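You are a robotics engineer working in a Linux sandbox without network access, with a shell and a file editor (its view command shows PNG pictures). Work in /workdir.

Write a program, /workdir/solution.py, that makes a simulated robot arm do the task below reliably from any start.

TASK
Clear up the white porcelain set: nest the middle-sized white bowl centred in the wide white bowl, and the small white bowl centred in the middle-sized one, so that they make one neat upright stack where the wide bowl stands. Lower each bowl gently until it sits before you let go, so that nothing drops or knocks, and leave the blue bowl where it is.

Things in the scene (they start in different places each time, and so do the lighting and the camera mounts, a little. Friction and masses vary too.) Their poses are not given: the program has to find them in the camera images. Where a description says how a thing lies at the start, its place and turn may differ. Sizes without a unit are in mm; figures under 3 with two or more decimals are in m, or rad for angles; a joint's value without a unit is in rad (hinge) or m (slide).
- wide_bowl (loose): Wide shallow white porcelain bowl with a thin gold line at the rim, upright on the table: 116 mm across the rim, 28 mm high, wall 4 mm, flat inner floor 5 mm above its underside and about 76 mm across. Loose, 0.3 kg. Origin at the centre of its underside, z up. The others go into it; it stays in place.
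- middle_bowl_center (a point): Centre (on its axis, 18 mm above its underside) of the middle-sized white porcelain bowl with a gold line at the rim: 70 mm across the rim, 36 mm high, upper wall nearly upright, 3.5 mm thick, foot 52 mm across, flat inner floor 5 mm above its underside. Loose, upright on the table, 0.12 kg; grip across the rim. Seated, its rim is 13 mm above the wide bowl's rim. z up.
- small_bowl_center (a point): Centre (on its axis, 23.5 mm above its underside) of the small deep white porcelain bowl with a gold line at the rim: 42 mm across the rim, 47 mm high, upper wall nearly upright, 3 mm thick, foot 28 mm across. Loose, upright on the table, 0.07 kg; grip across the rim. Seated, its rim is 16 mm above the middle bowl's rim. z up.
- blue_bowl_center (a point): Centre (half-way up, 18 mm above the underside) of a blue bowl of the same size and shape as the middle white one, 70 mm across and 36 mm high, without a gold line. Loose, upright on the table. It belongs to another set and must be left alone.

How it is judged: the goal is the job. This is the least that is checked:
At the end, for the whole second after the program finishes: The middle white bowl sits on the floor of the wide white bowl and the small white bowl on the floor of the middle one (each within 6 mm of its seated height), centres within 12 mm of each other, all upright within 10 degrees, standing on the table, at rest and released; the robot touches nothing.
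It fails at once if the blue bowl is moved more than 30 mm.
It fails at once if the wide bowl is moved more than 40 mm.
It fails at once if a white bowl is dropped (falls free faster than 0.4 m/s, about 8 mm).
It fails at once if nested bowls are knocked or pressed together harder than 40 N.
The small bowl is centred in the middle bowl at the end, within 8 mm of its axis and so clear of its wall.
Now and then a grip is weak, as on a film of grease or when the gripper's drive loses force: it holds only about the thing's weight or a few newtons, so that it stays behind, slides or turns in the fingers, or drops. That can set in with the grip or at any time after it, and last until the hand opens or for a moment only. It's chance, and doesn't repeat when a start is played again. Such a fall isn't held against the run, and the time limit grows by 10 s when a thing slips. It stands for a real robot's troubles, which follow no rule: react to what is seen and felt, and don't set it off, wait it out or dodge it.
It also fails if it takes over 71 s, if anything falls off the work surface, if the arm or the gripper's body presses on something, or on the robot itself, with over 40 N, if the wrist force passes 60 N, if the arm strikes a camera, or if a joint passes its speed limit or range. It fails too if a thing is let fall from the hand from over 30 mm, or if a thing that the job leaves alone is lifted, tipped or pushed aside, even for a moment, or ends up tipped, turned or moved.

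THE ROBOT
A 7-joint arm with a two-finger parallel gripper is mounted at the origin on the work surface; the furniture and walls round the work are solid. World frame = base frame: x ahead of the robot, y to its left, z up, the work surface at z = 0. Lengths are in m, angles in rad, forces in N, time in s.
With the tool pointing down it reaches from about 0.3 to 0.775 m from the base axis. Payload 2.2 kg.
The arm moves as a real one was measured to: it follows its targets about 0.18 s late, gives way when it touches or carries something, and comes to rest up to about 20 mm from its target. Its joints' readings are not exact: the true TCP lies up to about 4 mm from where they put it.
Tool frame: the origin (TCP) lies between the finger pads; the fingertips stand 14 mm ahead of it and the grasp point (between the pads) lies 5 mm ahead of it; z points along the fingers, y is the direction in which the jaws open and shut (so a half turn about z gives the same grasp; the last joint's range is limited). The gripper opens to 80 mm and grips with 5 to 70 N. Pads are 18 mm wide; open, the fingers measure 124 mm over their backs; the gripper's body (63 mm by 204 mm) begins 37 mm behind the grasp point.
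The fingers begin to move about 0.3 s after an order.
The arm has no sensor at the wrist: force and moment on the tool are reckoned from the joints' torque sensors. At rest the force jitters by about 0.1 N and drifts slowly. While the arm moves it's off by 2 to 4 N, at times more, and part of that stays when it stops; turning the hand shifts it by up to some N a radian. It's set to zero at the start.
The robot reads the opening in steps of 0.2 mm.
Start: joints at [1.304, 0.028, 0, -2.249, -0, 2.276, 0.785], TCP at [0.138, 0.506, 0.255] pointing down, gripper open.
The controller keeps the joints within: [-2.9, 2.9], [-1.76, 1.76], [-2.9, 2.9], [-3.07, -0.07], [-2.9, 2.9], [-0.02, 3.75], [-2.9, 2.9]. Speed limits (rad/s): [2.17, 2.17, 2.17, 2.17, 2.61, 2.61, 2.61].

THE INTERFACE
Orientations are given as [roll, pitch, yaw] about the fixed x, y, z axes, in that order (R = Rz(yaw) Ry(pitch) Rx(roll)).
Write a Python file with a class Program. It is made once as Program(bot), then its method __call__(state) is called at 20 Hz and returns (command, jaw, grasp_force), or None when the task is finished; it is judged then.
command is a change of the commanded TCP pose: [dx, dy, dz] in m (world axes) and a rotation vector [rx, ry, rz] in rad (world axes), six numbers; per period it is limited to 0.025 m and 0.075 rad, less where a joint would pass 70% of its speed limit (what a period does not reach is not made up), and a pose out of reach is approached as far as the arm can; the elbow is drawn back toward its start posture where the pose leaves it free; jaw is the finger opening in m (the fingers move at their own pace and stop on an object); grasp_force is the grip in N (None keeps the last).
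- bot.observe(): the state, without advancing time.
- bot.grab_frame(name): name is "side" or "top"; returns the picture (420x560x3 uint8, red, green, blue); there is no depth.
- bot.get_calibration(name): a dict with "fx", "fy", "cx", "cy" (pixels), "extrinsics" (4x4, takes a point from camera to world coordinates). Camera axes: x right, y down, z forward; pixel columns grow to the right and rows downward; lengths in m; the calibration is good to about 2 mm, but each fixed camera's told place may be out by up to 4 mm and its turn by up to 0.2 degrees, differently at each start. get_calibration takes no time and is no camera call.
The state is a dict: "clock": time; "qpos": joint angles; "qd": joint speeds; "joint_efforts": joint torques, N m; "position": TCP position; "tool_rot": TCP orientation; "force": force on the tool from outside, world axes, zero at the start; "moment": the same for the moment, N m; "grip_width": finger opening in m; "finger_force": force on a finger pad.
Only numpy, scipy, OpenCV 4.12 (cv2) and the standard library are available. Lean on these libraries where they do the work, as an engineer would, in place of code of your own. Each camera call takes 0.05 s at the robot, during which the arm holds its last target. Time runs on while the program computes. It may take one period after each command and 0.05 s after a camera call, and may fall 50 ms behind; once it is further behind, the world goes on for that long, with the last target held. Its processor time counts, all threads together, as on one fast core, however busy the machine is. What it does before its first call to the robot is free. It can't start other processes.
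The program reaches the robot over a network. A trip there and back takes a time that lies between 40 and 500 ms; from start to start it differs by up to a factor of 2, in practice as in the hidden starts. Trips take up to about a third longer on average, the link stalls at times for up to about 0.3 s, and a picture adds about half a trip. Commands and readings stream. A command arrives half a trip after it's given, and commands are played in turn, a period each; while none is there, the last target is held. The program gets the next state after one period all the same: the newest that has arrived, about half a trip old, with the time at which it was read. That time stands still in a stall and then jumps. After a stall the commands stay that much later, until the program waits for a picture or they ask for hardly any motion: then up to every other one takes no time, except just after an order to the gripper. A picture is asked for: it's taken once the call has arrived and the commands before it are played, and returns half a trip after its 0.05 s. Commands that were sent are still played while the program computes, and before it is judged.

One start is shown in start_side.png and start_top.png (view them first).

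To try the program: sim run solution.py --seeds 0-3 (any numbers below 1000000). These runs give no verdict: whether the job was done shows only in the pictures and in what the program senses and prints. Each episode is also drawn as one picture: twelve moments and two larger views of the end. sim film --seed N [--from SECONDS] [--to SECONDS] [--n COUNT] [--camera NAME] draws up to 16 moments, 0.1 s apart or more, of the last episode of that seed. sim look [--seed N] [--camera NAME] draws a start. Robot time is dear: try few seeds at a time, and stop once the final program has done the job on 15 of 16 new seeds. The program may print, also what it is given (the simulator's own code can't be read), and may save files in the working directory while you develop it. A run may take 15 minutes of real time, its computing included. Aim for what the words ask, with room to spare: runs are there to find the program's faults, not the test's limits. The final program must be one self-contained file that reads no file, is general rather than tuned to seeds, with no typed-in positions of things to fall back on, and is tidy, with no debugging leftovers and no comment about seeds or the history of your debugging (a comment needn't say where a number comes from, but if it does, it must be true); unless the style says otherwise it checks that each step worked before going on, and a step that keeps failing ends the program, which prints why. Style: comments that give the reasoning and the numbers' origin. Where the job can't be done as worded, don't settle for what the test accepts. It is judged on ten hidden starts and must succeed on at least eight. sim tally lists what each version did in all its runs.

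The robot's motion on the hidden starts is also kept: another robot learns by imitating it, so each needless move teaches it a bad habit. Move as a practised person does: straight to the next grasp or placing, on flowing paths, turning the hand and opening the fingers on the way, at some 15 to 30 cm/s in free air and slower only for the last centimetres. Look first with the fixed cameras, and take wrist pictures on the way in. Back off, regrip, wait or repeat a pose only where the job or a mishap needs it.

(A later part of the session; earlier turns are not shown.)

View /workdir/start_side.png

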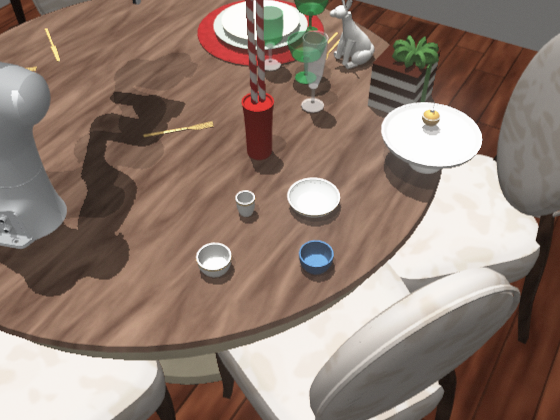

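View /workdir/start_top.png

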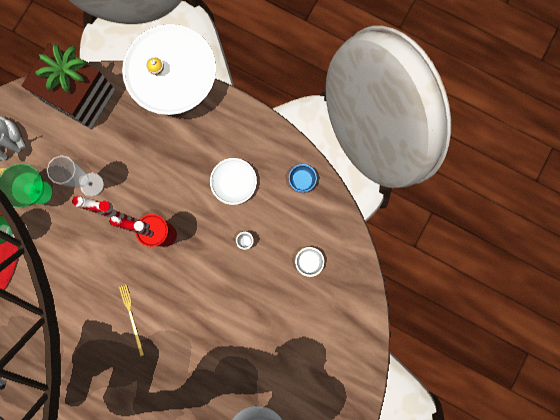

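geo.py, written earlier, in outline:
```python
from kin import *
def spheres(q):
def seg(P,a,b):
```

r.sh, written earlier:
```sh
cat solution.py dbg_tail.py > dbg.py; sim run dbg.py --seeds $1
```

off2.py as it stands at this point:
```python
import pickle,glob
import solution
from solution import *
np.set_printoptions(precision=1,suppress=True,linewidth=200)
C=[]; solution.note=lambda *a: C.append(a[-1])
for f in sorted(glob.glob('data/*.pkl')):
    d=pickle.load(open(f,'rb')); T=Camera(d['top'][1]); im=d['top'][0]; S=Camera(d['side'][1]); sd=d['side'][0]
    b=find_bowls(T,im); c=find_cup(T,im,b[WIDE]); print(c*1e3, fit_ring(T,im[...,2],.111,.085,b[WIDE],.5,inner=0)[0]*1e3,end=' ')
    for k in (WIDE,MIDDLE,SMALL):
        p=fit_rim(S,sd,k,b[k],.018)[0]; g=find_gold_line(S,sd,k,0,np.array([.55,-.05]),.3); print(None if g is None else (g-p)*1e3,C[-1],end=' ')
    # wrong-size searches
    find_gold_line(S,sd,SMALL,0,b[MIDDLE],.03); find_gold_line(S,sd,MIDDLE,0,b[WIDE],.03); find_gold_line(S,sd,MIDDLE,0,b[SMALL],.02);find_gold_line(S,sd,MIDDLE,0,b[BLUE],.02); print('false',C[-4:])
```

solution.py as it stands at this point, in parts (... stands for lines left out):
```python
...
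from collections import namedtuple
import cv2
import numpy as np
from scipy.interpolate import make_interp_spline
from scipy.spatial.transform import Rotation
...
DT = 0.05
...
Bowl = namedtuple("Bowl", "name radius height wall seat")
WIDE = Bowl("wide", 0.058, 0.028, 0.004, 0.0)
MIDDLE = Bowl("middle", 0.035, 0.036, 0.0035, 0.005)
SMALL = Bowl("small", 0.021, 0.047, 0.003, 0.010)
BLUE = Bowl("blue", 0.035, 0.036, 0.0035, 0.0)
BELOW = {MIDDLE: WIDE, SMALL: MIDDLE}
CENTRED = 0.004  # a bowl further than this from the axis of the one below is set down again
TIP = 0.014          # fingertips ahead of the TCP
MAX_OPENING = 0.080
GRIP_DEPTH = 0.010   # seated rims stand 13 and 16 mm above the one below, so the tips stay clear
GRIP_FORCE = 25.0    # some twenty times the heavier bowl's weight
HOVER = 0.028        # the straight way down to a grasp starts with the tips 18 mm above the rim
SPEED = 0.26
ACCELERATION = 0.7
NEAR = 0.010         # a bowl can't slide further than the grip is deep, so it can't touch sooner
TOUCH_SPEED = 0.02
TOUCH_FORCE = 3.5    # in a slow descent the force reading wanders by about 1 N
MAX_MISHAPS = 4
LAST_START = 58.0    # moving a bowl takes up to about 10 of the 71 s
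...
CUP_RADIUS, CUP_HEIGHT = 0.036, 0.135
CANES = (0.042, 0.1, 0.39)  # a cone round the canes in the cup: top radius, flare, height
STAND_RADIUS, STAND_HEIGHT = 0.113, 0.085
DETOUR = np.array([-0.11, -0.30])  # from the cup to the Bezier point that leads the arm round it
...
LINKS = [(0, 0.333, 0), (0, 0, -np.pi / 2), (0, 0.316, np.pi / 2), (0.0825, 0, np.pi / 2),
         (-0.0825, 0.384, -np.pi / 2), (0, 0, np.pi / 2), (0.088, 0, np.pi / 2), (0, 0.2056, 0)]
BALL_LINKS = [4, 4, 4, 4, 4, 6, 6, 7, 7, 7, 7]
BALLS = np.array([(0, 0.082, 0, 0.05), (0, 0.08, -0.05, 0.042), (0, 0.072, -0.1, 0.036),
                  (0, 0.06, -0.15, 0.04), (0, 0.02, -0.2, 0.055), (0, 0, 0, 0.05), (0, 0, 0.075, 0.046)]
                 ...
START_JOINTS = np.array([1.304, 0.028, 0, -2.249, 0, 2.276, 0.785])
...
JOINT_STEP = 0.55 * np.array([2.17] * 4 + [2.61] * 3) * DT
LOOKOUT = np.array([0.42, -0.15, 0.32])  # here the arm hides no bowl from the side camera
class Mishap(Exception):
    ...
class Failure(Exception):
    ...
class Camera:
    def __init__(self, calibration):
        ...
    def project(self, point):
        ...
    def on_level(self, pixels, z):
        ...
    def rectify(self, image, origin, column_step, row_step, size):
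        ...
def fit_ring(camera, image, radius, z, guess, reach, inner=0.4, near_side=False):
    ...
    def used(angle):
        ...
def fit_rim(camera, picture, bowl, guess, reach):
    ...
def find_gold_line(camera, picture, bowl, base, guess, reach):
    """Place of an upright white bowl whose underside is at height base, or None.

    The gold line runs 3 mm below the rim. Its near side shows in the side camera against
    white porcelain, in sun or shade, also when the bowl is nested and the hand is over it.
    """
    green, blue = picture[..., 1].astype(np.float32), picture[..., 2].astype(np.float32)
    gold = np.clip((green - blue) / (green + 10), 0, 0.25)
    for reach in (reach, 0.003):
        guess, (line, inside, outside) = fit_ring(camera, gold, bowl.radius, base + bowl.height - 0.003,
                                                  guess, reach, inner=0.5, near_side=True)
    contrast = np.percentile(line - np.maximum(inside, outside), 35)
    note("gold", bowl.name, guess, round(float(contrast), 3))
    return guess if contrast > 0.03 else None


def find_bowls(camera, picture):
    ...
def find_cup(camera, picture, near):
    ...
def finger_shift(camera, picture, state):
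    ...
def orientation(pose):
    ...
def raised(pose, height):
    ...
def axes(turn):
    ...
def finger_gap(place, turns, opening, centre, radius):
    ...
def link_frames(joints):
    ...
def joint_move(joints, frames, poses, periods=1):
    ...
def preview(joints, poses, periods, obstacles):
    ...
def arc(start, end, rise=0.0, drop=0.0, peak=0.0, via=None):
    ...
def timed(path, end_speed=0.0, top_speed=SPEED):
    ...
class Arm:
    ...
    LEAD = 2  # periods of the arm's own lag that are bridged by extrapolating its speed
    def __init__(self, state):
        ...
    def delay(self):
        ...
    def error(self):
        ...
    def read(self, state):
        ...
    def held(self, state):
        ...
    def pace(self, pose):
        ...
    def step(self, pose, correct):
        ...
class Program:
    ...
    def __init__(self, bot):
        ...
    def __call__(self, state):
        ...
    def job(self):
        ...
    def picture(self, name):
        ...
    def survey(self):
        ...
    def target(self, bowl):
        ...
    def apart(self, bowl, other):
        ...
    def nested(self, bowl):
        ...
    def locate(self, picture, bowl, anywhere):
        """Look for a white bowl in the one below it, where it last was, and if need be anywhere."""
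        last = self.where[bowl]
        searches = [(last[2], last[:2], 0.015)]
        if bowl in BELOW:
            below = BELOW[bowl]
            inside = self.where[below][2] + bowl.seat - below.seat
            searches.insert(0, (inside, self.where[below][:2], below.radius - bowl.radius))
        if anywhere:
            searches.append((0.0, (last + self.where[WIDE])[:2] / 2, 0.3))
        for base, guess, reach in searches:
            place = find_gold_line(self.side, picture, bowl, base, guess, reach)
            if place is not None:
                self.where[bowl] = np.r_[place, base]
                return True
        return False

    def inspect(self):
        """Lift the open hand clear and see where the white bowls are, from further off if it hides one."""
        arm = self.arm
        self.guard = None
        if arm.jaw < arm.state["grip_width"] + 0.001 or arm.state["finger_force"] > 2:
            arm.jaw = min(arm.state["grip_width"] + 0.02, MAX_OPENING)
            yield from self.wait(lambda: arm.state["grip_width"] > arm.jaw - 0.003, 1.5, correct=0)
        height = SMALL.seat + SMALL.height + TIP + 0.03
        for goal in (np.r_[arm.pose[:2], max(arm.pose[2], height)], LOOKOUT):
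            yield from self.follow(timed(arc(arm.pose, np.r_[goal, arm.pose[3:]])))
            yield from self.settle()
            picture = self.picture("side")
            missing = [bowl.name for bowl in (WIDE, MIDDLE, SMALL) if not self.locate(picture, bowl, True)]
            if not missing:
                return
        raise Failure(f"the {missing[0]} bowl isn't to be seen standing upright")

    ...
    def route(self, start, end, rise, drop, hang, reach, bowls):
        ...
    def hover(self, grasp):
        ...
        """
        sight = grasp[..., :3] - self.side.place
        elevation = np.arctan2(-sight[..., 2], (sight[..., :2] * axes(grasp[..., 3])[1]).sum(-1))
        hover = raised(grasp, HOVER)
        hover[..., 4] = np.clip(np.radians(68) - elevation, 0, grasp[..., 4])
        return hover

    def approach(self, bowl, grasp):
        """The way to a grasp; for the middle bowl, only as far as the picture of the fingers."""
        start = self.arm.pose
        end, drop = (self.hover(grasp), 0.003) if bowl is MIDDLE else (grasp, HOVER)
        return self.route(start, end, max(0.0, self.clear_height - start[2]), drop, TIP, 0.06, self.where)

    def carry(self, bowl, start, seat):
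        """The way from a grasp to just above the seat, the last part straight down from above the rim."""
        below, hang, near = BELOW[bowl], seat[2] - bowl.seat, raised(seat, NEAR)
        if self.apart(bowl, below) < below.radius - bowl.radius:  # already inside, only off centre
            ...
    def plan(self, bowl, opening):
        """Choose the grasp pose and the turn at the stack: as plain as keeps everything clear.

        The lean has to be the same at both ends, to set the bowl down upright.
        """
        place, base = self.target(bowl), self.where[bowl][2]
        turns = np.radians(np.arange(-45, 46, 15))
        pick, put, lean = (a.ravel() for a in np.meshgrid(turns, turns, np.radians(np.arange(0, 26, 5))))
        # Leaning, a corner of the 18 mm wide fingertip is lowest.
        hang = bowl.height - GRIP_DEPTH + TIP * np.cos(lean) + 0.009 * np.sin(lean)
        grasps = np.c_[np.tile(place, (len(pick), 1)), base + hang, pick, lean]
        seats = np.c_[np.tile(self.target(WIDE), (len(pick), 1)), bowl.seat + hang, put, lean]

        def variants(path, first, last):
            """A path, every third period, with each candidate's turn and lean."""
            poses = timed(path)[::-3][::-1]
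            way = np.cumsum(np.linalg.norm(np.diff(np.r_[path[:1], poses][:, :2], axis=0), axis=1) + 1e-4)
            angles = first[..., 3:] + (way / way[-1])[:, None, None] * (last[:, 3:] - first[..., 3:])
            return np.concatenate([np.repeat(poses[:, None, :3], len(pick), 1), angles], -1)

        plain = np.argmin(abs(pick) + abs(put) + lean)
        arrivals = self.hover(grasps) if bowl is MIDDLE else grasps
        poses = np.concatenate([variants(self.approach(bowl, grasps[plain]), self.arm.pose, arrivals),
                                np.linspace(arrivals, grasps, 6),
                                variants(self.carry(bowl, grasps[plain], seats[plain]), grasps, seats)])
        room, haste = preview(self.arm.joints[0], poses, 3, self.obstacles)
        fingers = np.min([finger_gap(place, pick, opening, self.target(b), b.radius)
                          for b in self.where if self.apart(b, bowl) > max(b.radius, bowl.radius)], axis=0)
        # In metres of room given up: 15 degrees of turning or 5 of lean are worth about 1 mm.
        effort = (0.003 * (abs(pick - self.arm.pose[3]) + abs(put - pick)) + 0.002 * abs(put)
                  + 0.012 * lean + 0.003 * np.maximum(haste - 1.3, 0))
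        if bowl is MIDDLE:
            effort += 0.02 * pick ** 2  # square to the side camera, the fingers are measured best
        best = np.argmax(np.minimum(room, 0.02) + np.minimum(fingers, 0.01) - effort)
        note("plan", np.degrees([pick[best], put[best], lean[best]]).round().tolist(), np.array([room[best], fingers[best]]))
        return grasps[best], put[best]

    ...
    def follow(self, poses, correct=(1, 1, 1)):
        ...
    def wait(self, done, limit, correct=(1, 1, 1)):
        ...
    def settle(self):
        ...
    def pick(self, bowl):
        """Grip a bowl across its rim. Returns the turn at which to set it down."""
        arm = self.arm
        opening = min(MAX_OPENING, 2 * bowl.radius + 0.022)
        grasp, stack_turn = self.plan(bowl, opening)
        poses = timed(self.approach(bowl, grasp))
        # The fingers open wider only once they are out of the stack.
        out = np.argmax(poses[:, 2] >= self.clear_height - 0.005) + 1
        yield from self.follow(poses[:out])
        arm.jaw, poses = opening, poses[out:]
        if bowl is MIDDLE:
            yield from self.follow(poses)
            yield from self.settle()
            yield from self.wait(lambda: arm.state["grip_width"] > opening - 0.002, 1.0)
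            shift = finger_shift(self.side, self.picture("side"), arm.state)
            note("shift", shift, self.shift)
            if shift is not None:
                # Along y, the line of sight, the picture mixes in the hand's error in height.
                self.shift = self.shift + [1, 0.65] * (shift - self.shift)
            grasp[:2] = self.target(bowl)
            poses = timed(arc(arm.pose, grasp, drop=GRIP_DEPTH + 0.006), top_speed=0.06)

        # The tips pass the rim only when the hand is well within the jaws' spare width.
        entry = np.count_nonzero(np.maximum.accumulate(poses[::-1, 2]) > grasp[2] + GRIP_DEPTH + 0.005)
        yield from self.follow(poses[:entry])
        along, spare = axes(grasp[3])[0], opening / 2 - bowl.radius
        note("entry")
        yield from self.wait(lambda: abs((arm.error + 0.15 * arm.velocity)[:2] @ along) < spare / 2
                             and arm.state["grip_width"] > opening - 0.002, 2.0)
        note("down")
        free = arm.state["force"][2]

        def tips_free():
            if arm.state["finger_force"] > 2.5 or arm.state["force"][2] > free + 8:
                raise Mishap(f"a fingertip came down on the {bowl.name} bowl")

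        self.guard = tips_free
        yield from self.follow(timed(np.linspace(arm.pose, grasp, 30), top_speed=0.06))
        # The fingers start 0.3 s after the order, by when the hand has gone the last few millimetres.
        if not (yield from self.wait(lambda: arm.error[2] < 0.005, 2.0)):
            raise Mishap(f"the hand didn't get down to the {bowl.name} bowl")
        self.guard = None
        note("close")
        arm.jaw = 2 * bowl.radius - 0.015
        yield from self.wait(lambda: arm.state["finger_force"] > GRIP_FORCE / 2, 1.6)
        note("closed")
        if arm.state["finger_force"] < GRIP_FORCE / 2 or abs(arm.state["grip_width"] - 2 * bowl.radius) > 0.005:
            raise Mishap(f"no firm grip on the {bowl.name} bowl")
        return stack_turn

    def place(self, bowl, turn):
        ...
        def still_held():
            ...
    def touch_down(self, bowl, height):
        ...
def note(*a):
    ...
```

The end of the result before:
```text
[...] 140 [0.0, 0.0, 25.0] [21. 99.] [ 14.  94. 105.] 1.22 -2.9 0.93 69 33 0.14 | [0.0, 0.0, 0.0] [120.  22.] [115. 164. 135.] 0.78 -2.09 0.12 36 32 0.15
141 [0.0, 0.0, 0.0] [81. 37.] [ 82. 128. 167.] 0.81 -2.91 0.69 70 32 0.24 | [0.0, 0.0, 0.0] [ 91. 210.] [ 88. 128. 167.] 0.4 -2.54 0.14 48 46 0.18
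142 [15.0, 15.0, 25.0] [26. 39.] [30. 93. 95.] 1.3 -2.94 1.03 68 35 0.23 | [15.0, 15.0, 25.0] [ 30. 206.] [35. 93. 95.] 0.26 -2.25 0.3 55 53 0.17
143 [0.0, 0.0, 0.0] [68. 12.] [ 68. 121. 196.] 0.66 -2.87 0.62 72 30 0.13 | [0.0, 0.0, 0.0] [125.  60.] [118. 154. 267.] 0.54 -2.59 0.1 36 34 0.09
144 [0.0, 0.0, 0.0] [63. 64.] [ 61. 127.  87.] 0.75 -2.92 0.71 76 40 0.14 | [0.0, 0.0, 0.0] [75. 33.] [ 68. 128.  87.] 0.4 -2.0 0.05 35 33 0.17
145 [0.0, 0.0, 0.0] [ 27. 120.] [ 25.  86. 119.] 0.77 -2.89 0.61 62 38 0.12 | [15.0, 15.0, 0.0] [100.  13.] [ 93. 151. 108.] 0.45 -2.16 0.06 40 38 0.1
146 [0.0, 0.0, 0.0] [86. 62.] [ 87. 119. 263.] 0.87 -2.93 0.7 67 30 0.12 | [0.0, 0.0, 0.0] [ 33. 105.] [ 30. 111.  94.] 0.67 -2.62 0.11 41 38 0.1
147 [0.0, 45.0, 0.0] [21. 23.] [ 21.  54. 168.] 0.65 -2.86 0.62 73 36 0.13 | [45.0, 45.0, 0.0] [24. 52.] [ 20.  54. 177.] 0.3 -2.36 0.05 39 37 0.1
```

```bash
cd /workdir; python3 - <<'E'
s=open('solution.py').read()
s=s.replace('''    contrast = np.percentile(line - np.maximum(inside, outside), 35)
''','''    # Most of a small arc fits onto the middle bowl's line, so nearly all of it has to show.
    contrast = np.percentile(line - np.maximum(inside, outside), 8 if bowl is SMALL else 35)
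''').replace("return guess if contrast > 0.03 else None","return guess if contrast > 0.04 else None")
a=s.index('        last = self.where[bowl]\n'); b=s.index('        if anywhere:')
s=s[:a]+'''        below, last = BELOW[bowl], self.where[bowl]
        searches = [(self.where[below][2] + bowl.seat - below.seat, self.where[below][:2], below.radius - bowl.radius),
                    (last[2], last[:2], 0.015)]
'''+s[b:]
s=s.replace('''            missing = [bowl.name for bowl in (WIDE, MIDDLE, SMALL) if''','''            place, contrast = fit_rim(self.side, picture, WIDE, self.where[WIDE][:2], 0.02)
            note("gold wide", place - self.where[WIDE][:2], round(float(contrast)))
            if contrast > 30:
                self.where[WIDE][:2] = place
            missing = [bowl.name for bowl in (MIDDLE, SMALL) if''')
s=s.replace('''    def approach(self, bowl, grasp):
        """The way to a grasp; for the middle bowl, only as far as the picture of the fingers."""
        start = self.arm.pose
        end, drop = (self.hover(grasp), 0.003) if bowl is MIDDLE else (grasp, HOVER)
''','''    def approach(self, bowl, end):
        """The way to a grasp; for the middle bowl, to where the picture of the fingers is taken."""
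        start, drop = self.arm.pose, 0.003 if bowl is MIDDLE else HOVER
''')
s=s.replace('''        pick, put, lean = (a.ravel() for a in np.meshgrid(turns, turns, np.radians(np.arange(0, 26, 5))))
''','''        # Close to the base, leaning on the way in would whirl the forearm round: it may wait.
        timing = (1, 0) if bowl is MIDDLE else (1,)
        pick, put, lean, early = (a.ravel() for a in np.meshgrid(turns, turns, np.radians(np.arange(0, 26, 5)), timing))
''')
s=s.replace('''        arrivals = self.hover(grasps) if bowl is MIDDLE else grasps
''','''        arrivals = self.hover(grasps) if bowl is MIDDLE else grasps.copy()
        arrivals[:, 4] *= early
''').replace("variants(self.approach(bowl, grasps[plain]), self.arm.pose, arrivals),\n                                np.linspace(arrivals, grasps, 6),","variants(self.approach(bowl, arrivals[plain]), self.arm.pose, arrivals),\n                                np.linspace(arrivals, grasps, 9),")
s=s.replace("seats[plain]), grasps, seats)])","seats[plain]), grasps, seats),\n                                np.linspace(seats, raised(seats, 0.05), 14)])")
s=s.replace("0.003 * np.maximum(haste - 1.3, 0))","0.001 * (1 - early) + 0.01 * np.maximum(haste - 1.2, 0))")
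s=s.replace("return grasps[best], put[best]","return arrivals[best], grasps[best], put[best]").replace("lean[best]]).round()","lean[best], arrivals[best, 4]]).round()")
s=s.replace('"""Choose the grasp pose and the turn at the stack: as plain as keeps everything clear.','"""Choose the approach\'s end, the grasp and the turn at the stack: as plain as keeps all clear.')
s=s.replace('''        grasp, stack_turn = self.plan(bowl, opening)
        poses = timed(self.approach(bowl, grasp))''','''        arrival, grasp, stack_turn = self.plan(bowl, opening)
        poses = timed(self.approach(bowl, arrival))''')
open('solution.py','w').write(s)
E
cat > offplan.py <<'E'
import pickle,sys,time
import solution as S
from geo import *
from multiprocessing import Pool
np.set_printoptions(precision=0,suppress=True,linewidth=200)
L=pickle.load(open('lay.pkl','rb')); d=pickle.load(open(sorted(__import__('glob').glob('data/*'))[0],'rb'))
class Bot:
    def get_calibration(s,n): return d[n][1]
def one(k):
    lay=L[k]
    P=S.Program(Bot()); P.arm=S.Arm(dict(position=np.array([.138,.506,.252]),tool_rot=[np.pi,0,1.304],qpos=Q0))
    P.where={b:np.r_[lay[k],0] for b,k in((S.WIDE,'wide'),(S.MIDDLE,'mid'),(S.SMALL,'small'),(S.BLUE,'blue'))}
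    P.shift=np.zeros(2); P.cup=np.array([.488,.221])
    P.obstacles=[(P.cup,.036,0,.135),(P.cup,*S.CANES),(np.array([.88,.19]),.113,0,.09)]
    info=[]; S.note=lambda *a: info.append((a[1],a[2]*1e3)); res=[]
    for b in (S.MIDDLE,S.SMALL):
        t=time.time(); h,g,put=P.plan(b,min(.08,2*b.radius+.022)); t=time.time()-t
        a=S.timed(P.approach(b,h)); seat=np.r_[lay['wide'],g[2]+b.seat,put,g[4]]
        c=S.timed(P.carry(b,g,seat))
        poses=np.vstack([a,np.linspace(h,h,6),S.timed(S.arc(h,g,drop=.016),top_speed=.06) if b is S.MIDDLE else g,np.linspace(g,g,15),c,np.linspace(c[-1],seat,25),np.linspace(seat,S.raised(seat,.045*(b is S.SMALL)),15)])
        Q=np.array([P.arm.joints[0] for _ in P.follow(poses)])
        cl=np.array([clear(q) for q in Q[::2]]).min(0)
        res.append((cl*1e3,round(float(Q[:,3].min()),2),round(float(abs(Q[:,2]).max()),2),round(float(abs(Q[:,4]).max()),2),len(Q)-len(poses),round(t,2)))
        P.where[b]=np.r_[lay['wide'],b.seat]; P.clear_height=seat[2]+.022
    return k,info,res
if __name__=='__main__':
    for k,info,res in Pool(4).imap(one,L): print(k,*info[0],*res[0],'|',*info[1],*res[1])
E
sed -i 's/for k in (WIDE,MIDDLE,SMALL)/for k in (MIDDLE,SMALL)/' off2.py; python3 off2.py;OMP_NUM_THREADS=1 python3 offplan.py | sed 's/\.0,/,/g'
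```

```text
[486.9 218.1] [881.7 187.4] [-0.3 -0.2] 0.116 None 0.015 false [-0.146, -0.0, 0.007, -0.03]
[490.8 222.9] [885.1 193.4] [ 0.1 -0.9] 0.127 None 0.016 false [-0.128, -0.021, -0.005, -0.012]
[484.8 225.2] [879.3 196.1] [-0.  -0.3] 0.104 None 0.034 false [-0.11, -0.02, -0.001, 0.0]
[490.5 221.7] [885.9 190.9] [ 0.4 -0.6] 0.131 [ 0.5 -0.7] 0.057 false [-0.141, -0.002, -0.003, -0.018]
[484.2 221.4] [875.2 190.6] [-0.2 -0.9] 0.135 None -0.021 false [-0.146, -0.002, -0.006, -0.014]
[487.4 220.6] [880.3 191.3] [-0.2 -0.6] 0.135 None 0.038 false [-0.164, -0.027, -0.005, -0.02]
[487.6 220.5] [881.4 190. ] [-0.1 -0.4] 0.148 None -0.011 false [-0.118, -0.004, -0.009, -0.009]
[488.  221.6] [883.4 192.2] [ 0.  -0.3] 0.126 [ 0.1 -0.9] 0.045 false [-0.16, 0.0, -0.004, -0.03]
100 [0, 0, 20, 0.0] [28. 58.] [ 31.  98. 136.] -2.92 0.72 0.54 0 0.58 | [0, 0, 20, 20.0] [28. 43.] [ 28.  98. 136.] -2.16 0.28 0.47 0 0.13
101 [0, 0, 0, 0.0] [62. 49.] [ 58. 127.  86.] -2.89 0.67 0.38 0 0.65 | [0, 0, 0, 0.0] [ 74. 131.] [ 68. 129.  86.] -2.3 0.07 0.06 0 0.3
102 [0, 0, 0, 0.0] [46. 38.] [ 42. 104. 168.] -2.86 0.62 0.35 0 0.32 | [0, 0, 0, 0.0] [60. 30.] [ 55. 104. 212.] -2.45 0.1 0.09 0 0.16
103 [-15, -15, 0, 0.0] [ 98. 105.] [101. 147. 247.] -2.96 0.76 0.44 1 0.61 | [15, 15, 25, 25.0] [ 30. 125.] [37. 83. 73.] -2.14 0.34 0.38 0 0.21
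104 [0, 0, 0, 0.0] [22. 19.] [19. 92. 68.] -2.87 0.63 0.36 0 0.56 | [0, 0, 0, 0.0] [28. 35.] [30. 92. 68.] -2.22 0.08 0.07 0 0.28
105 [0, 0, 0, 0.0] [32. 32.] [ 25. 107.  64.] -2.82 0.57 0.31 0 0.32 | [0, 0, 0, 0.0] [69. 72.] [ 65. 113. 178.] -2.27 0.08 0.07 0 0.14
106 [0, 0, 0, 0.0] [30. 71.] [ 29. 116.  41.] -2.94 0.72 0.45 1 0.34 | [0, 0, 0, 0.0] [37. 35.] [ 43. 117.  41.] -2.17 0.06 0.05 0 0.19
107 [0, 0, 0, 0.0] [75. 24.] [ 76. 128. 148.] -2.89 0.67 0.38 0 0.4 | [0, 0, 0, 0.0] [106. 163.] [100. 146. 148.] -2.4 0.09 0.08 0 0.3
108 [-15, -15, 0, 0.0] [97. 52.] [ 98. 145. 315.] -2.96 0.74 0.44 1 0.29 | [-15, -15, 0, 0.0] [70. 30.] [ 68. 118. 192.] -2.64 0.1 0.12 0 0.14
109 [0, 0, 0, 0.0] [38. 56.] [ 37. 102. 103.] -2.9 0.65 0.37 1 0.51 | [0, 0, 0, 0.0] [ 50. 176.] [ 51. 103. 103.] -2.52 0.14 0.12 0 0.35
110 [15, 15, 10, 0.0] [24. 11.] [ 24. 109.  34.] -2.9 0.72 0.4 1 0.64 | [30, 30, 25, 25.0] [20. 21.] [24. 85. 34.] -2.1 0.28 0.38 0 0.27
111 [-15, -15, 5, 5.0] [23. 76.] [ 26. 116.  30.] -2.88 0.67 0.51 0 0.33 | [-15, -15, 0, 0.0] [ 26. 134.] [ 22. 117.  30.] -2.59 0.1 0.11 0 0.33
112 [-15, 0, 20, 0.0] [23. 19.] [ 25.  92. 116.] -2.83 0.57 0.45 0 0.59 | [0, 0, 20, 20.0] [22. 52.] [ 21.  92. 136.] -2.17 0.3 0.44 0 0.14
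113 [0, 0, 25, 0.0] [31. 67.] [ 35.  92. 139.] -2.93 0.7 0.91 1 0.52 | [0, 0, 25, 25.0] [31. 43.] [ 31.  92. 139.] -2.18 0.31 0.65 0 0.13
114 [0, 0, 0, 0.0] [21. 15.] [ 21.  84. 124.] -2.84 0.6 0.33 0 0.42 | [0, 0, 0, 0.0] [25. 89.] [ 22.  85. 135.] -2.43 0.11 0.09 0 0.17
115 [0, 0, 5, 0.0] [20. 99.] [ 33. 123.  24.] -2.88 0.65 0.42 0 0.3 | [0, 0, 0, 0.0] [20. 17.] [ 28. 122.  24.] -2.24 0.08 0.11 0 0.18
116 [0, 0, 0, 0.0] [60. 53.] [ 60. 117. 162.] -2.85 0.61 0.34 0 0.63 | [0, 0, 0, 0.0] [ 70. 185.] [ 70. 140.  74.] -2.62 0.06 0.07 0 0.32
117 [0, 0, 20, 0.0] [24. 79.] [ 26.  97. 144.] -2.94 0.75 0.56 1 0.35 | [0, 0, 20, 20.0] [25. 94.] [ 23.  97. 144.] -2.25 0.29 0.49 0 0.14
118 [0, 0, 10, 0.0] [24. 71.] [ 23. 101. 161.] -2.94 0.73 0.62 1 0.58 | [0, 0, 25, 25.0] [21. 42.] [22. 85. 26.] -2.23 0.32 0.57 0 0.17
119 [0, 0, 5, 0.0] [14. 64.] [12. 88. 31.] -2.87 0.61 0.41 0 0.44 | [0, 0, 0, 0.0] [27. 62.] [ 31. 123.  31.] -2.32 0.06 0.11 0 0.28
120 [-15, -15, 0, 0.0] [81. 14.] [ 80. 130. 156.] -2.89 0.64 0.37 0 0.29 | [-15, -15, 0, 0.0] [100.  42.] [ 94. 142. 156.] -2.34 0.09 0.08 0 0.14
121 [0, 0, 5, 0.0] [24. 41.] [ 22. 101.  53.] -2.89 0.67 0.43 0 0.57 | [0, 0, 5, 5.0] [ 30. 142.] [ 31. 102.  53.] -2.05 0.08 0.15 0 0.31
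122 [0, 0, 0, 0.0] [74. 40.] [ 76. 129. 267.] -2.89 0.68 0.38 0 0.54 | [0, 0, 25, 25.0] [25. 68.] [ 22.  82. 108.] -2.59 0.33 0.78 0 0.26
123 [0, 0, 0, 0.0] [64. 90.] [ 63. 111. 228.] -2.9 0.68 0.39 0 0.58 | [0, 0, 0, 0.0] [59. 47.] [ 51. 112. 148.] -2.5 0.08 0.09 0 0.33
124 [0, 0, 25, 0.0] [28. 74.] [ 27.  91. 116.] -2.83 0.59 0.61 0 0.32 | [0, 0, 25, 25.0] [28. 91.] [ 23.  91. 165.] -2.28 0.38 0.61 0 0.17
125 [0, 0, 0, 0.0] [17. 13.] [16. 80. 68.] -2.87 0.61 0.34 0 0.56 | [15, 15, 0, 0.0] [38. 12.] [ 37. 100.  62.] -2.2 0.05 0.06 0 0.28
126 [15, 15, 20, 20.0] [-4. 64.] [ 0. 96. 61.] -2.9 0.86 0.85 3 0.6 | [15, 15, 0, 0.0] [ 48. 100.] [ 66. 147.  52.] -2.63 0.12 0.29 0 0.33
127 [0, 0, 0, 0.0] [23. 92.] [ 23.  86. 120.] -2.93 0.72 0.41 1 0.59 | [0, 0, 0, 0.0] [27. 35.] [ 27.  87. 120.] -2.55 0.07 0.07 0 0.25
128 [0, 0, 10, 0.0] [28. 36.] [ 30. 101. 120.] -2.89 0.66 0.51 0 0.59 | [0, 0, 5, 5.0] [ 20. 309.] [ 21. 102. 120.] -2.45 0.13 0.26 0 0.34
129 [0, 0, 0, 0.0] [60.  4.] [ 59. 116. 160.] -2.84 0.61 0.34 0 0.31 | [0, 0, 5, 5.0] [23. 68.] [26. 96. 96.] -2.2 0.06 0.14 0 0.14
130 [-15, 0, 0, 0.0] [20. 25.] [17. 92. 52.] -2.89 0.64 0.38 0 0.3 | [0, 0, 0, 0.0] [24. 36.] [25. 92. 52.] -2.17 0.07 0.06 0 0.16
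131 [0, 0, 5, 5.0] [26. 97.] [ 28.  94. 121.] -2.87 0.69 0.49 0 0.31 | [0, 0, 0, 0.0] [ 20. 134.] [ 20.  95. 121.] -2.41 0.09 0.15 0 0.16
132 [0, 0, 0, 0.0] [ 28. 124.] [ 24.  74. 113.] -2.83 0.6 0.33 0 0.34 | [0, 0, 0, 0.0] [65. 68.] [ 56.  74. 227.] -2.53 0.1 0.09 0 0.14
133 [15, 15, 20, 20.0] [15. 53.] [ 16. 109. 118.] -2.9 0.86 0.84 3 0.47 | [15, 15, 0, 0.0] [128.  86.] [121. 170. 281.] -2.6 0.18 0.59 0 0.23
134 [0, 0, 25, 0.0] [31. 44.] [ 37.  89. 130.] -2.88 0.66 0.61 0 0.3 | [0, 0, 25, 25.0] [ 30. 179.] [ 33.  89. 130.] -2.38 0.33 0.6 0 0.17
135 [-15, 15, 0, 0.0] [20. 44.] [ 18.  77. 169.] -2.91 0.67 0.4 0 0.45 | [15, 15, 5, 5.0] [15. 71.] [ 8. 77. 68.] -2.33 0.08 0.13 0 0.25
136 [0, 0, 10, 10.0] [19. 84.] [ 14. 108.  63.] -2.85 0.67 0.59 0 0.34 | [0, 0, 0, 0.0] [162.  80.] [156. 198. 285.] -2.57 0.11 0.3 0 0.15
137 [0, 0, 15, 0.0] [22. 24.] [28. 91. 71.] -2.89 0.67 0.47 0 0.33 | [0, 0, 15, 15.0] [22. 52.] [27. 91. 72.] -1.98 0.19 0.3 0 0.15
138 [-15, 0, 10, 0.0] [23. 10.] [ 24. 103.  42.] -2.9 0.67 0.5 0 0.45 | [30, 30, 25, 25.0] [ 12. 116.] [12. 53. 32.] -2.44 0.38 0.5 0 0.16
139 [0, 0, 0, 0.0] [45. 67.] [ 38.  50. 239.] -2.9 0.67 0.38 1 0.31 | [0, 0, 0, 0.0] [ 43. 141.] [ 34.  50. 239.] -2.58 0.14 0.12 0 0.3
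140 [15, 15, 25, 23.0] [15. 90.] [ 13. 106.  91.] -2.89 0.89 0.89 3 0.3 | [15, 15, 0, 0.0] [114.  21.] [115. 164. 118.] -2.09 0.11 0.43 0 0.14
141 [0, 0, 0, 0.0] [82. 37.] [ 82. 127. 167.] -2.92 0.7 0.41 1 0.38 | [0, 0, 0, 0.0] [ 91. 210.] [ 88. 128. 167.] -2.55 0.14 0.12 0 0.24
142 [0, 0, 25, 0.0] [22. 24.] [ 29.  74. 107.] -2.9 0.67 0.73 1 0.31 | [0, 0, 25, 25.0] [ 21. 216.] [ 27.  74. 108.] -2.32 0.35 0.58 0 0.17
143 [0, 0, 0, 0.0] [68. 12.] [ 69. 121. 196.] -2.87 0.63 0.36 0 0.49 | [0, 0, 0, 0.0] [125.  60.] [118. 154. 267.] -2.59 0.1 0.1 0 0.28
144 [0, 0, 0, 0.0] [65. 64.] [ 60. 127.  87.] -2.92 0.72 0.41 0 0.65 | [0, 0, 0, 0.0] [74. 33.] [ 69. 128.  87.] -2.0 0.05 0.04 0 0.27
145 [0, 0, 0, 0.0] [ 29. 120.] [ 24.  86. 119.] -2.89 0.62 0.34 1 0.53 | [15, 15, 0, 0.0] [101.  13.] [ 94. 151. 108.] -2.16 0.05 0.06 0 0.27
146 [0, 0, 0, 0.0] [86. 62.] [ 88. 119. 263.] -2.93 0.71 0.41 1 0.33 | [0, 0, 0, 0.0] [ 33. 105.] [ 30. 111.  94.] -2.62 0.1 0.12 0 0.17
147 [-15, 15, 0, 0.0] [20. 38.] [ 17.  71. 166.] -2.87 0.61 0.35 0 0.62 | [15, 15, 0, 0.0] [22. 29.] [ 18.  71. 166.] -2.36 0.06 0.06 0 0.15
```

```bash
cd /workdir; sed -i 's/0.001 \* (1 - early) + 0.01 \* np.maximum(haste - 1.2, 0))/0.002 * (1 - early) + 0.02 * np.maximum(haste - 1.7, 0))/; s/8 if bowl is SMALL else 35/20 if bowl is SMALL else 35/' solution.py; python3 off2.py;OMP_NUM_THREADS=1 python3 offplan.py | sed 's/\.0,/,/g' | grep -v "^... \[[-0-9]*, [-0-9]*, 0,"; sh r.sh 142; sh r.sh 126
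```

```text
[486.9 218.1] [881.7 187.4] [-0.3 -0.2] 0.116 [ 0.1 -0.2] 0.081 false [-0.033, -0.0, 0.007, -0.03]
[490.8 222.9] [885.1 193.4] [ 0.1 -0.9] 0.127 [ 0.3 -1. ] 0.055 false [0.014, -0.021, -0.005, -0.012]
[484.8 225.2] [879.3 196.1] [-0.  -0.3] 0.104 [-0.  -0.9] 0.075 false [-0.065, -0.02, -0.001, 0.0]
[490.5 221.7] [885.9 190.9] [ 0.4 -0.6] 0.131 [ 0.5 -0.7] 0.099 false [-0.012, -0.002, -0.003, -0.018]
[484.2 221.4] [875.2 190.6] [-0.2 -0.9] 0.135 None 0.028 false [-0.041, -0.002, -0.006, -0.014]
[487.4 220.6] [880.3 191.3] [-0.2 -0.6] 0.135 [ 0.3 -0.6] 0.073 false [-0.027, -0.027, -0.005, -0.02]
[487.6 220.5] [881.4 190. ] [-0.1 -0.4] 0.148 [-0.4 -0.6] 0.064 false [-0.07, -0.004, -0.009, -0.009]
[488.  221.6] [883.4 192.2] [ 0.  -0.3] 0.126 [ 0.1 -0.9] 0.079 false [-0.07, 0.0, -0.004, -0.03]
100 [0, 0, 20, 0.0] [28. 58.] [ 31.  98. 136.] -2.92 0.72 0.54 0 0.64 | [0, 0, 20, 20.0] [28. 43.] [ 28.  98. 136.] -2.16 0.28 0.47 0 0.15
110 [15, 15, 10, 10.0] [20. 11.] [ 18. 109.  34.] -2.92 0.85 0.62 1 0.58 | [30, 30, 25, 25.0] [19. 21.] [24. 85. 34.] -2.1 0.26 0.39 0 0.22
111 [-15, -15, 5, 5.0] [23. 76.] [ 26. 116.  30.] -2.88 0.67 0.51 0 0.31 | [-15, -15, 0, 0.0] [ 26. 134.] [ 22. 117.  30.] -2.59 0.1 0.11 0 0.18
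112 [-15, 0, 20, 20.0] [21. 19.] [ 25.  92. 130.] -2.89 0.8 0.87 1 0.56 | [0, 0, 20, 20.0] [22. 52.] [ 21.  92. 136.] -2.17 0.28 0.51 0 0.24
113 [0, 0, 25, 0.0] [31. 67.] [ 35.  92. 139.] -2.93 0.7 0.91 1 0.29 | [0, 0, 25, 25.0] [31. 43.] [ 31.  92. 139.] -2.18 0.31 0.65 0 0.15
115 [0, 0, 5, 5.0] [20. 99.] [ 29. 123.  24.] -2.9 0.71 0.55 1 0.33 | [0, 0, 0, 0.0] [20. 17.] [ 28. 122.  24.] -2.24 0.08 0.12 0 0.19
117 [0, 0, 20, 0.0] [24. 79.] [ 26.  97. 144.] -2.94 0.75 0.56 1 0.57 | [0, 0, 20, 20.0] [25. 94.] [ 23.  97. 144.] -2.25 0.29 0.49 0 0.25
118 [0, 0, 10, 0.0] [24. 71.] [ 23. 101. 161.] -2.94 0.73 0.62 1 0.3 | [0, 0, 25, 25.0] [21. 42.] [22. 85. 26.] -2.23 0.32 0.57 0 0.13
119 [0, 0, 10, 10.0] [22. 64.] [21. 97. 35.] -2.9 0.74 0.71 2 0.31 | [0, 0, 0, 0.0] [31. 62.] [ 31. 123.  34.] -2.32 0.08 0.21 0 0.19
121 [0, 0, 5, 5.0] [20. 41.] [ 17. 101.  53.] -2.91 0.73 0.56 1 0.6 | [0, 0, 5, 5.0] [ 30. 142.] [ 29. 102.  53.] -2.05 0.07 0.16 0 0.16
124 [0, 0, 25, 21.0] [27. 74.] [ 26.  91. 132.] -2.88 0.82 0.79 1 0.32 | [0, 0, 25, 25.0] [27. 91.] [ 23.  91. 165.] -2.28 0.35 0.66 0 0.14
125 [0, 0, 5, 5.0] [19. 13.] [20. 89. 72.] -2.88 0.67 0.53 1 0.28 | [15, 15, 0, 0.0] [38. 12.] [ 40. 112.  62.] -2.2 0.03 0.15 0 0.15
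126 [30, 30, 20, 20.0] [-5. 78.] [ -1. 100.  45.] -2.89 0.86 0.76 3 0.29 | [30, 30, 0, 0.0] [ 39. 100.] [ 66. 147.  43.] -2.63 0.1 0.24 1 0.18
128 [0, 0, 10, 0.0] [28. 36.] [ 30. 101. 120.] -2.89 0.66 0.51 0 0.5 | [0, 0, 5, 5.0] [ 20. 309.] [ 21. 102. 120.] -2.45 0.13 0.26 0 0.3
130 [0, 0, 5, 5.0] [27. 33.] [ 23. 105.  56.] -2.91 0.73 0.55 1 0.31 | [0, 0, 0, 0.0] [24. 36.] [ 26. 105.  56.] -2.17 0.08 0.14 0 0.18
131 [0, 0, 5, 5.0] [26. 97.] [ 28.  94. 121.] -2.87 0.69 0.49 0 0.3 | [0, 0, 0, 0.0] [ 20. 134.] [ 20.  95. 121.] -2.41 0.09 0.15 0 0.16
133 [15, 15, 20, 20.0] [15. 53.] [ 16. 109. 118.] -2.9 0.86 0.84 3 0.32 | [15, 15, 0, 0.0] [128.  86.] [121. 170. 281.] -2.6 0.18 0.59 0 0.23
134 [0, 0, 25, 0.0] [31. 44.] [ 37.  89. 130.] -2.88 0.66 0.61 0 0.53 | [0, 0, 25, 25.0] [ 30. 179.] [ 33.  89. 130.] -2.38 0.33 0.6 0 0.27
136 [0, 0, 10, 10.0] [19. 84.] [ 14. 108.  63.] -2.85 0.67 0.59 0 0.43 | [0, 0, 0, 0.0] [162.  80.] [156. 198. 285.] -2.57 0.11 0.3 0 0.27
137 [0, 15, 15, 15.0] [24. 24.] [ 27. 111.  60.] -2.93 0.89 0.76 1 0.3 | [15, 15, 15, 15.0] [26. 42.] [ 31. 111.  60.] -1.93 0.17 0.29 0 0.13
138 [-15, 15, 10, 10.0] [22. 10.] [ 21. 109.  31.] -2.93 0.81 0.73 1 0.52 | [15, 15, 25, 25.0] [ 10. 112.] [10. 74. 32.] -2.49 0.33 0.71 0 0.3
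140 [15, 15, 20, 20.0] [ 8. 90.] [  5. 105.  91.] -2.89 0.83 0.82 2 0.29 | [15, 15, 0, 0.0] [114.  21.] [115. 164. 118.] -2.09 0.08 0.38 0 0.13
142 [0, 0, 25, 0.0] [22. 24.] [ 29.  74. 107.] -2.9 0.67 0.73 1 0.3 | [0, 0, 25, 25.0] [ 21. 216.] [ 27.  74. 108.] -2.32 0.35 0.58 0 0.18
seed 142: ran (40.88 s, 0.68 s of it while the program computed)
  peaks (forces smoothed over 0.04 s; joint_speed as a share of its limit): {'wrist_N': 6.38, 'joint_speed': 0.57}
  printed:
    0.27 0 survey [-0.5 -0.3] [487.8 227. ] [881.4 196.5]
    0.27 0 plan [0.0, 15.0, 25.0, 0.0] [26.7 22.2]
    4.23 72 fingers 0.54
    4.23 72 shift [-2.7  9.9] [-0.3 -0.1] | err [-6.9  3.5 -1.5] off [ 2.1 -0.6 -0.4] F [-2.9 -0.6 -0.4] w 79.9
    5.8 103 entry | err [-1.5  0.5  3.2] off [ 8.3 -0.2 -0.9] F [-1.7 -1.   1.5] w 79.9
    5.8 103 down | err [-1.5  0.5  3.2] off [ 8.3 -0.2 -0.9] F [-1.7 -1.   1.5] w 79.9
    6.4 115 close | err [-1.   2.7  3. ] off [ 8.7 -0.8 -0.8] F [-1.9 -3.5  1.7] w 79.9
    6.95 126 closed | err [1.4 0.5 1.5] off [ 7.4 -3.  -1.9] F [-2.  -2.1  1.1] w 69.2
    8.64 160 near [586.8 117.   49.  261.8 436.3] | err [-3.1 -3.5 13.7] off [ 5.9 -3.7  0.4] F [-2.2 -1.   0.6] w 68.1
    9.45 176 touch 2.3 3.9 | err [ 0.6 -1.8  8.3] off [8.8 1.  0.4] F [-2.7 -3.8  4.8] w 68.1
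    9.89 185 released | err [ 1.  -0.6  2.2] off [8.8 1.  0.4] F [-2.4 -3.4  1.9] w 70.8
    10.07 185 gold middle [586.7 122.9] 0.093
    10.07 185 plan [15.0, 15.0, 25.0, 25.0] [ 32.1 203.9]
    12.63 234 entry | err [ 3.4 11.5 19.3] off [3.2 0.5 5.6] F [-0.7 -1.4  1.1] w 64.0
    12.63 234 down | err [ 3.4 11.5 19.3] off [3.2 0.5 5.6] F [-0.7 -1.4  1.1] w 64.0
    13.68 255 close | err [-0.3  3.2  4.6] off [ 5.9 -8.8 -3.6] F [-1.1 -1.4  2.2] w 64.0
    14.53 272 closed | err [ 0.8 -1.  -1.8] off [ 4.8 -6.7 -1.1] F [-1.5 -2.4  2.1] w 40.4
    17.13 324 near [589.7 115.4  61.7 261.8 436.3] | err [-6.  -0.5 27.5] off [ 8.2  0.9 -5.1] F [-1.4 -0.8  1.9] w 40.4
    17.95 341 touch 0.1 3.0 | err [ 1.8 -0.7  7.1] off [ 9.3 -0.7 -5.1] F [-3.2 -2.3  5.4] w 40.4
    18.68 355 released | err [ 2.4 -0.4  1.4] off [ 9.3 -0.7 -5.1] F [-2.5 -2.2  2.6] w 44.3
    20.14 377 gold wide [-0.5  0.5] 72 | err [ 3.5  1.  -3.8] off [-4.8 -1.   4.6] F [-1.4 -1.7 -0. ] w 51.1
    20.14 377 gold middle [586.7 122.9] 0.092
    20.14 377 gold small [590.7 121.9] 0.097
    20.14 377 plan [15.0, 15.0, 25.0, 25.0] [ 31.4 113.7]
    20.57 384 entry | err [-3.2  0.3 17.2] off [-4.7 -1.8  6.3] F [-1.2 -1.8 -1.2] w 51.1
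    21.31 399 down | err [-6.9 -0.6  5.2] off [6.1 0.4 0.8] F [-1.8 -3.3  2.1] w 64.0
    21.96 412 close | err [-1.1  0.4  3.2] off [ 9.1  0.3 -0.9] F [-1.3 -2.2  3.9] w 64.0
    22.67 426 closed | err [ 1.8  0.5 -0.2] off [ 6.7 -0.7  0.3] F [-1.8 -2.   3.3] w 40.2
    23.02 433 near [589.4 116.5  63.3 261.8 436.3] | err [ 5.9 -0.5 -9.9] off [ 5.1 -1.1  0.7] F [-1.7 -2.1  2.5] w 40.2
    23.71 447 touch -0.1 4.0 | err [ 3.2 -0.5  3.9] off [-1.4 -0.4  0.7] F [ 0.2 -3.   6.4] w 40.2
    24.17 456 released | err [ 2.7 -0.5  1.6] off [-1.4 -0.4  0.7] F [ 1.  -2.8  3.1] w 43.6
    25.23 473 gold wide [0. 0.] 74 | err [-1.   0.1 -3.4] off [-6.8  0.3  2.7] F [ 1.4 -1.5  1.7] w 51.1
    25.23 473 gold middle [586.7 122.9] 0.093
    25.23 473 gold small [591.7 122.4] 0.096
    25.23 473 plan [15.0, 15.0, 25.0, 25.0] [ 31.4 114.8]
    25.62 480 entry | err [-6.9  0.6 14.3] off [-4.5  0.1  5.9] F [ 1.1 -1.6  1.9] w 51.1
    26.23 492 down | err [-7.6 -0.3  5.6] off [5.7 0.  2.3] F [-1.4 -1.4  2.6] w 64.0
    26.88 505 close | err [-2.   0.7  3.9] off [ 9.  -0.3 -0.6] F [ 0.3 -1.3  2.8] w 64.0
    27.57 519 closed | err [1.7 0.6 0.4] off [ 6.7 -1.4 -0.3] F [-1.4 -0.6  1.6] w 40.2
    27.98 527 near [589.4 116.6  63.9 261.8 436.3] | err [ 6.9 -0.  -9.8] off [ 5.  -1.9  0.1] F [-1.4 -0.4  0.7] w 40.2
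    28.58 539 touch -0.1 4.1 | err [ 4.3 -0.1  1.9] off [-1.2 -1.8  0.1] F [-0.2 -1.1  4.6] w 40.2
    29.02 548 released | err [ 3.9 -0.1  1.7] off [-1.2 -1.8  0.1] F [ 0.6 -2.   2.6] w 42.9
    30.04 565 gold wide [0. 0.] 75 | err [-0.5 -0.5 -3.3] off [-7.  -0.8  2.5] F [-0.6 -2.2  2.1] w 51.1
    30.04 565 gold middle [586.7 122.9] 0.09
    30.04 565 gold small [593.2 122.9] 0.091
    30.04 565 plan [15.0, 15.0, 25.0, 25.0] [ 31.4 116.3]
    30.56 573 entry | err [-8.2 -0.5 19.4] off [-4.3 -0.4  6. ] F [-0.9 -1.3  2.1] w 51.1
    31.06 583 down | err [-9.4  0.2  5.2] off [ 5.8 -0.4  3.7] F [-1.8 -3.   1. ] w 64.0
    31.65 595 close | err [-2.5  0.2  4. ] off [ 8.7 -0.4  0. ] F [-1.8 -2.9  1.5] w 64.0
    32.35 609 closed | err [1.4 0.5 1.2] off [ 6.9 -1.4 -1.1] F [-2.6 -2.7  0.5] w 40.0
    32.75 617 near [589.4 116.7  64.7 261.8 436.3] | err [ 8.   0.4 -9.9] off [ 5.5 -1.9 -1.2] F [-2.7 -2.8 -0.8] w 40.0
    33.31 628 touch -0.1 4.3 | err [6.4 0.3 0.9] off [-1.3 -2.3 -1.2] F [-0.5 -2.6  3.6] w 40.0
    33.76 637 released | err [5.5 0.3 1.4] off [-1.3 -2.3 -1.2] F [-1.  -2.4  2.1] w 43.4
    34.77 654 gold wide [0. 0.] 75 | err [-0.9 -0.2 -3.6] off [-7.1 -2.3  2.3] F [-0.1 -3.9  2.3] w 51.1
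    34.77 654 gold middle [586.7 122.9] 0.09
    34.77 654 gold small [593.7 122.9] 0.088
    34.77 654 plan [15.0, 15.0, 25.0, 25.0] [ 31.4 116.7]
    35.27 662 entry | err [-8.8 -0.1 19.1] off [-4.3 -2.1  5.9] F [-1.7 -4.4  3.1] w 51.1
    35.77 672 down | err [-9.4 -0.9  5.1] off [ 5.8 -1.2  3.6] F [-2.7 -2.6  2.4] w 64.0
    36.38 684 close | err [-2.5 -0.4  3.7] off [ 8.7 -0.5  0.1] F [-2.1 -2.1  3.7] w 64.0
    37.07 698 closed | err [1.4 0.2 1.2] off [ 6.9 -0.9 -1. ] F [-3.1 -1.   2.3] w 40.0
    37.48 706 near [589.5 116.4  64.7 261.8 436.3] | err [ 8.4  0.4 -9.9] off [ 5.6 -1.1 -1.1] F [-3.4 -1.1  1.3] w 40.0
    37.92 715 touch -0.1 5.4 | err [ 6.8  0.4 -1.1] off [-0.1 -1.3 -1.1] F [-1.7 -1.3  6.5] w 40.0
    38.38 724 released | err [6.5 0.3 1.9] off [-0.1 -1.3 -1.1] F [-1.1 -1.8  3.2] w 41.3
    39.48 742 gold wide [0. 0.] 74 | err [-1.6 -0.3 -4.1] off [-7.6 -1.2  2.5] F [ 0.  -2.8 -0.2] w 51.1
    39.48 742 gold middle [586.7 122.9] 0.099
    39.48 742 gold small [594.2 123.9] 0.085
    Stopped: the stack isn't finished after repeated attempts
    log/r_1799221471067.pkl delay 7 final [ 3.  -0.5  5. ] [7.5 1.  5. ]
seed 142 drawn, picture: /workdir/pics/film_15_142.png
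1 run
seed 126: ran (32.46 s, 0.55 s of it while the program computed)
  peaks (forces smoothed over 0.04 s; joint_speed as a share of its limit): {'wrist_N': 5.99, 'joint_speed': 0.59}
  printed:
    0.34 0 survey [-2. -1.] [489.1 219.5] [884.2 190.7]
    0.34 0 plan [30.0, 30.0, 20.0, 20.0] [-7.8 79. ]
    4.56 75 fingers 0.58
    4.56 75 shift [ 2.5 13.8] [-1.  -0.5] | err [-3.5 -0.1 -6.1] off [ 2.1 -1.2 -0.5] F [-1.   0.7  1.6] w 79.9
    4.86 81 entry | err [1.1 7.5 4.9] off [ 3.6 -0.1  4.3] F [-0.8  1.2  1.5] w 79.9
    4.96 83 down | err [0.5 7.2 3.8] off [ 3.9 -0.6  5. ] F [0.1 1.2 1.6] w 79.9
    5.76 99 close | err [0.6 1.7 4.8] off [ 3.  -1.7  2.7] F [0.3 0.2 2.3] w 79.9
    6.36 111 closed | err [ 1.6 -0.1  2.5] off [ 1.8 -2.  -0.2] F [-0.5  0.8  2.7] w 67.6
    7.96 143 near [703.4   3.5  49.7 523.6 349.1] | err [-18.9   3.4  32.1] off [ 5.7 -3.7 -3.5] F [-2.1  0.2  0.8] w 67.6
    8.76 159 touch -0.1 3.8 | err [0.4 0.6 5.9] off [ 9.  -2.5 -3.5] F [-2.   0.4  3.6] w 67.6
    9.45 173 released | err [3.1 0.9 1.6] off [ 9.  -2.5 -3.5] F [-1.8  1.4  1.8] w 71.1
    9.88 173 gold middle [702.5  12.1] 0.079
    9.88 173 plan [30.0, 30.0, 0.0, 0.0] [50.5 98.3]
    12.38 222 entry | err [15.3  4.3 18. ] off [-0.9 -2.9  6.8] F [-1.1  0.1  0.6] w 64.0
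    12.38 222 down | err [15.3  4.3 18. ] off [-0.9 -2.9  6.8] F [-1.1  0.1  0.6] w 64.0
    13.33 241 close | err [-4.3  2.7  4.8] off [ 4.6 -5.9 -0.6] F [-0.2 -1.1  3.6] w 64.0
    14.13 257 closed | err [ 0.9 -0.1  0.2] off [ 6.1 -6.9 -3.6] F [-2.9  0.2  4.3] w 40.0
    16.63 307 near [700.3   2.8  61.2 523.6   0. ] | err [-3.3 -2.7 24.5] off [ 5.9 -6.   1. ] F [-0.9  1.1  3.1] w 40.0
    17.48 324 touch 0.4 6.0 | err [-0.2 -0.8  7.4] off [ 9.3 -2.4  1. ] F [-3.2  1.1  9.2] w 40.0
    18.03 335 released | err [ 0.9 -0.4  2.1] off [ 9.3 -2.4  1. ] F [-0.7  0.8  3.1] w 42.0
    19.34 355 gold wide [0.  0.5] 78 | err [ 5.  -0.4 -5.6] off [-1.9 -1.5  1.6] F [-0.3  0.7  2. ] w 51.1
    19.34 355 gold middle [700.5  12.1] 0.1
    19.34 355 gold small [694.   10.6] 0.1
    19.34 355 plan [0.0, 0.0, 0.0, 0.0] [ 68.9 117.4]
    21.17 384 fingers 0.78
    21.17 384 shift [-3.3  2.8] [2.5 8.8] | err [-4.9 -0.4  4.1] off [ 4.3 -1.   5.5] F [-1.1  0.2  0.3] w 79.9
    21.47 390 entry | err [-8.  -4.1 17.4] off [ 5.8 -0.8  1.1] F [-1.3  0.1  1. ] w 79.9
    21.75 396 down | err [-4.3 -1.6  3.1] off [ 6.5 -0.7  1.9] F [-0.9  1.6  1. ] w 79.9
    22.41 409 close | err [-2.1  0.8  3.4] off [ 8.6 -1.3  2.2] F [-1.4  0.   1.6] w 79.9
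    23.01 421 closed | err [1.  0.3 2. ] off [ 7.6 -1.7  0.4] F [-1.9 -0.5  2.1] w 67.9
    23.34 429 near [708.8   9.   47.    0.    0. ] | err [ -3.9  -1.5 -10. ] off [ 6.6 -1.9 -1. ] F [-2.4 -0.7  1.5] w 67.9
    24.25 446 touch 0.1 1.2 | err [-1.2  0.2  5.1] off [ 7.4 -2.6 -1. ] F [-1.8 -0.8  2.6] w 67.9
    24.81 457 released | err [-0.1  0.1  1.9] off [ 7.4 -2.6 -1. ] F [-1.3 -1.1  2.8] w 69.5
    25.12 457 gold middle [707.   13.6] 0.095
    25.12 457 plan [0.0, 0.0, 0.0, 0.0] [ 62.9 116.9]
    26.48 483 entry | err [ 1.1 -0.1 44.6] off [-3.7 -2.  -0.3] F [-1.2  0.5  2.2] w 64.0
    26.94 492 down | err [-7.   0.2 -4.5] off [ 3.1 -2.2  1.2] F [-0.3 -0.4  2.4] w 64.0
    27.54 504 close | err [-4.8  0.1  4.9] off [ 7.4 -2.5  1.7] F [1.1 0.2 2.8] w 64.0
    28.24 518 closed | err [0.7 0.1 1.6] off [ 7.2 -2.6  0.3] F [-1.2 -0.   2.8] w 40.4
    28.69 527 near [710.3   8.8  62.6   0.    0. ] | err [-11.   -2.8  -8.7] off [ 6.3 -2.6 -0.6] F [-1.   0.1  1.9] w 40.2
    29.45 542 touch 0.0 2.3 | err [-1.  -0.2  5. ] off [ 6.7 -2.7 -0.6] F [-0.3 -0.2  3.2] w 40.2
    29.94 552 released | err [ 0.4 -0.2  1.6] off [ 6.7 -2.7 -0.6] F [-0.9  0.2  1.8] w 44.9
    31.06 570 gold wide [0. 0.] 82 | err [ 5.4  0.2 -5.4] off [-1.9 -2.8  0.6] F [ 0.8 -0.1 -0.8] w 51.1
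    31.06 570 gold middle [706.5  13.6] 0.098
    31.06 570 gold small [709.5  15.1] 0.097
    The three white bowls are stacked.
    log/r_1799221551743.pkl delay 9 final [1. 0. 5.] [3.  1.5 5. ]
seed 126 drawn, picture: /workdir/pics/film_16_126.png
1 run
```

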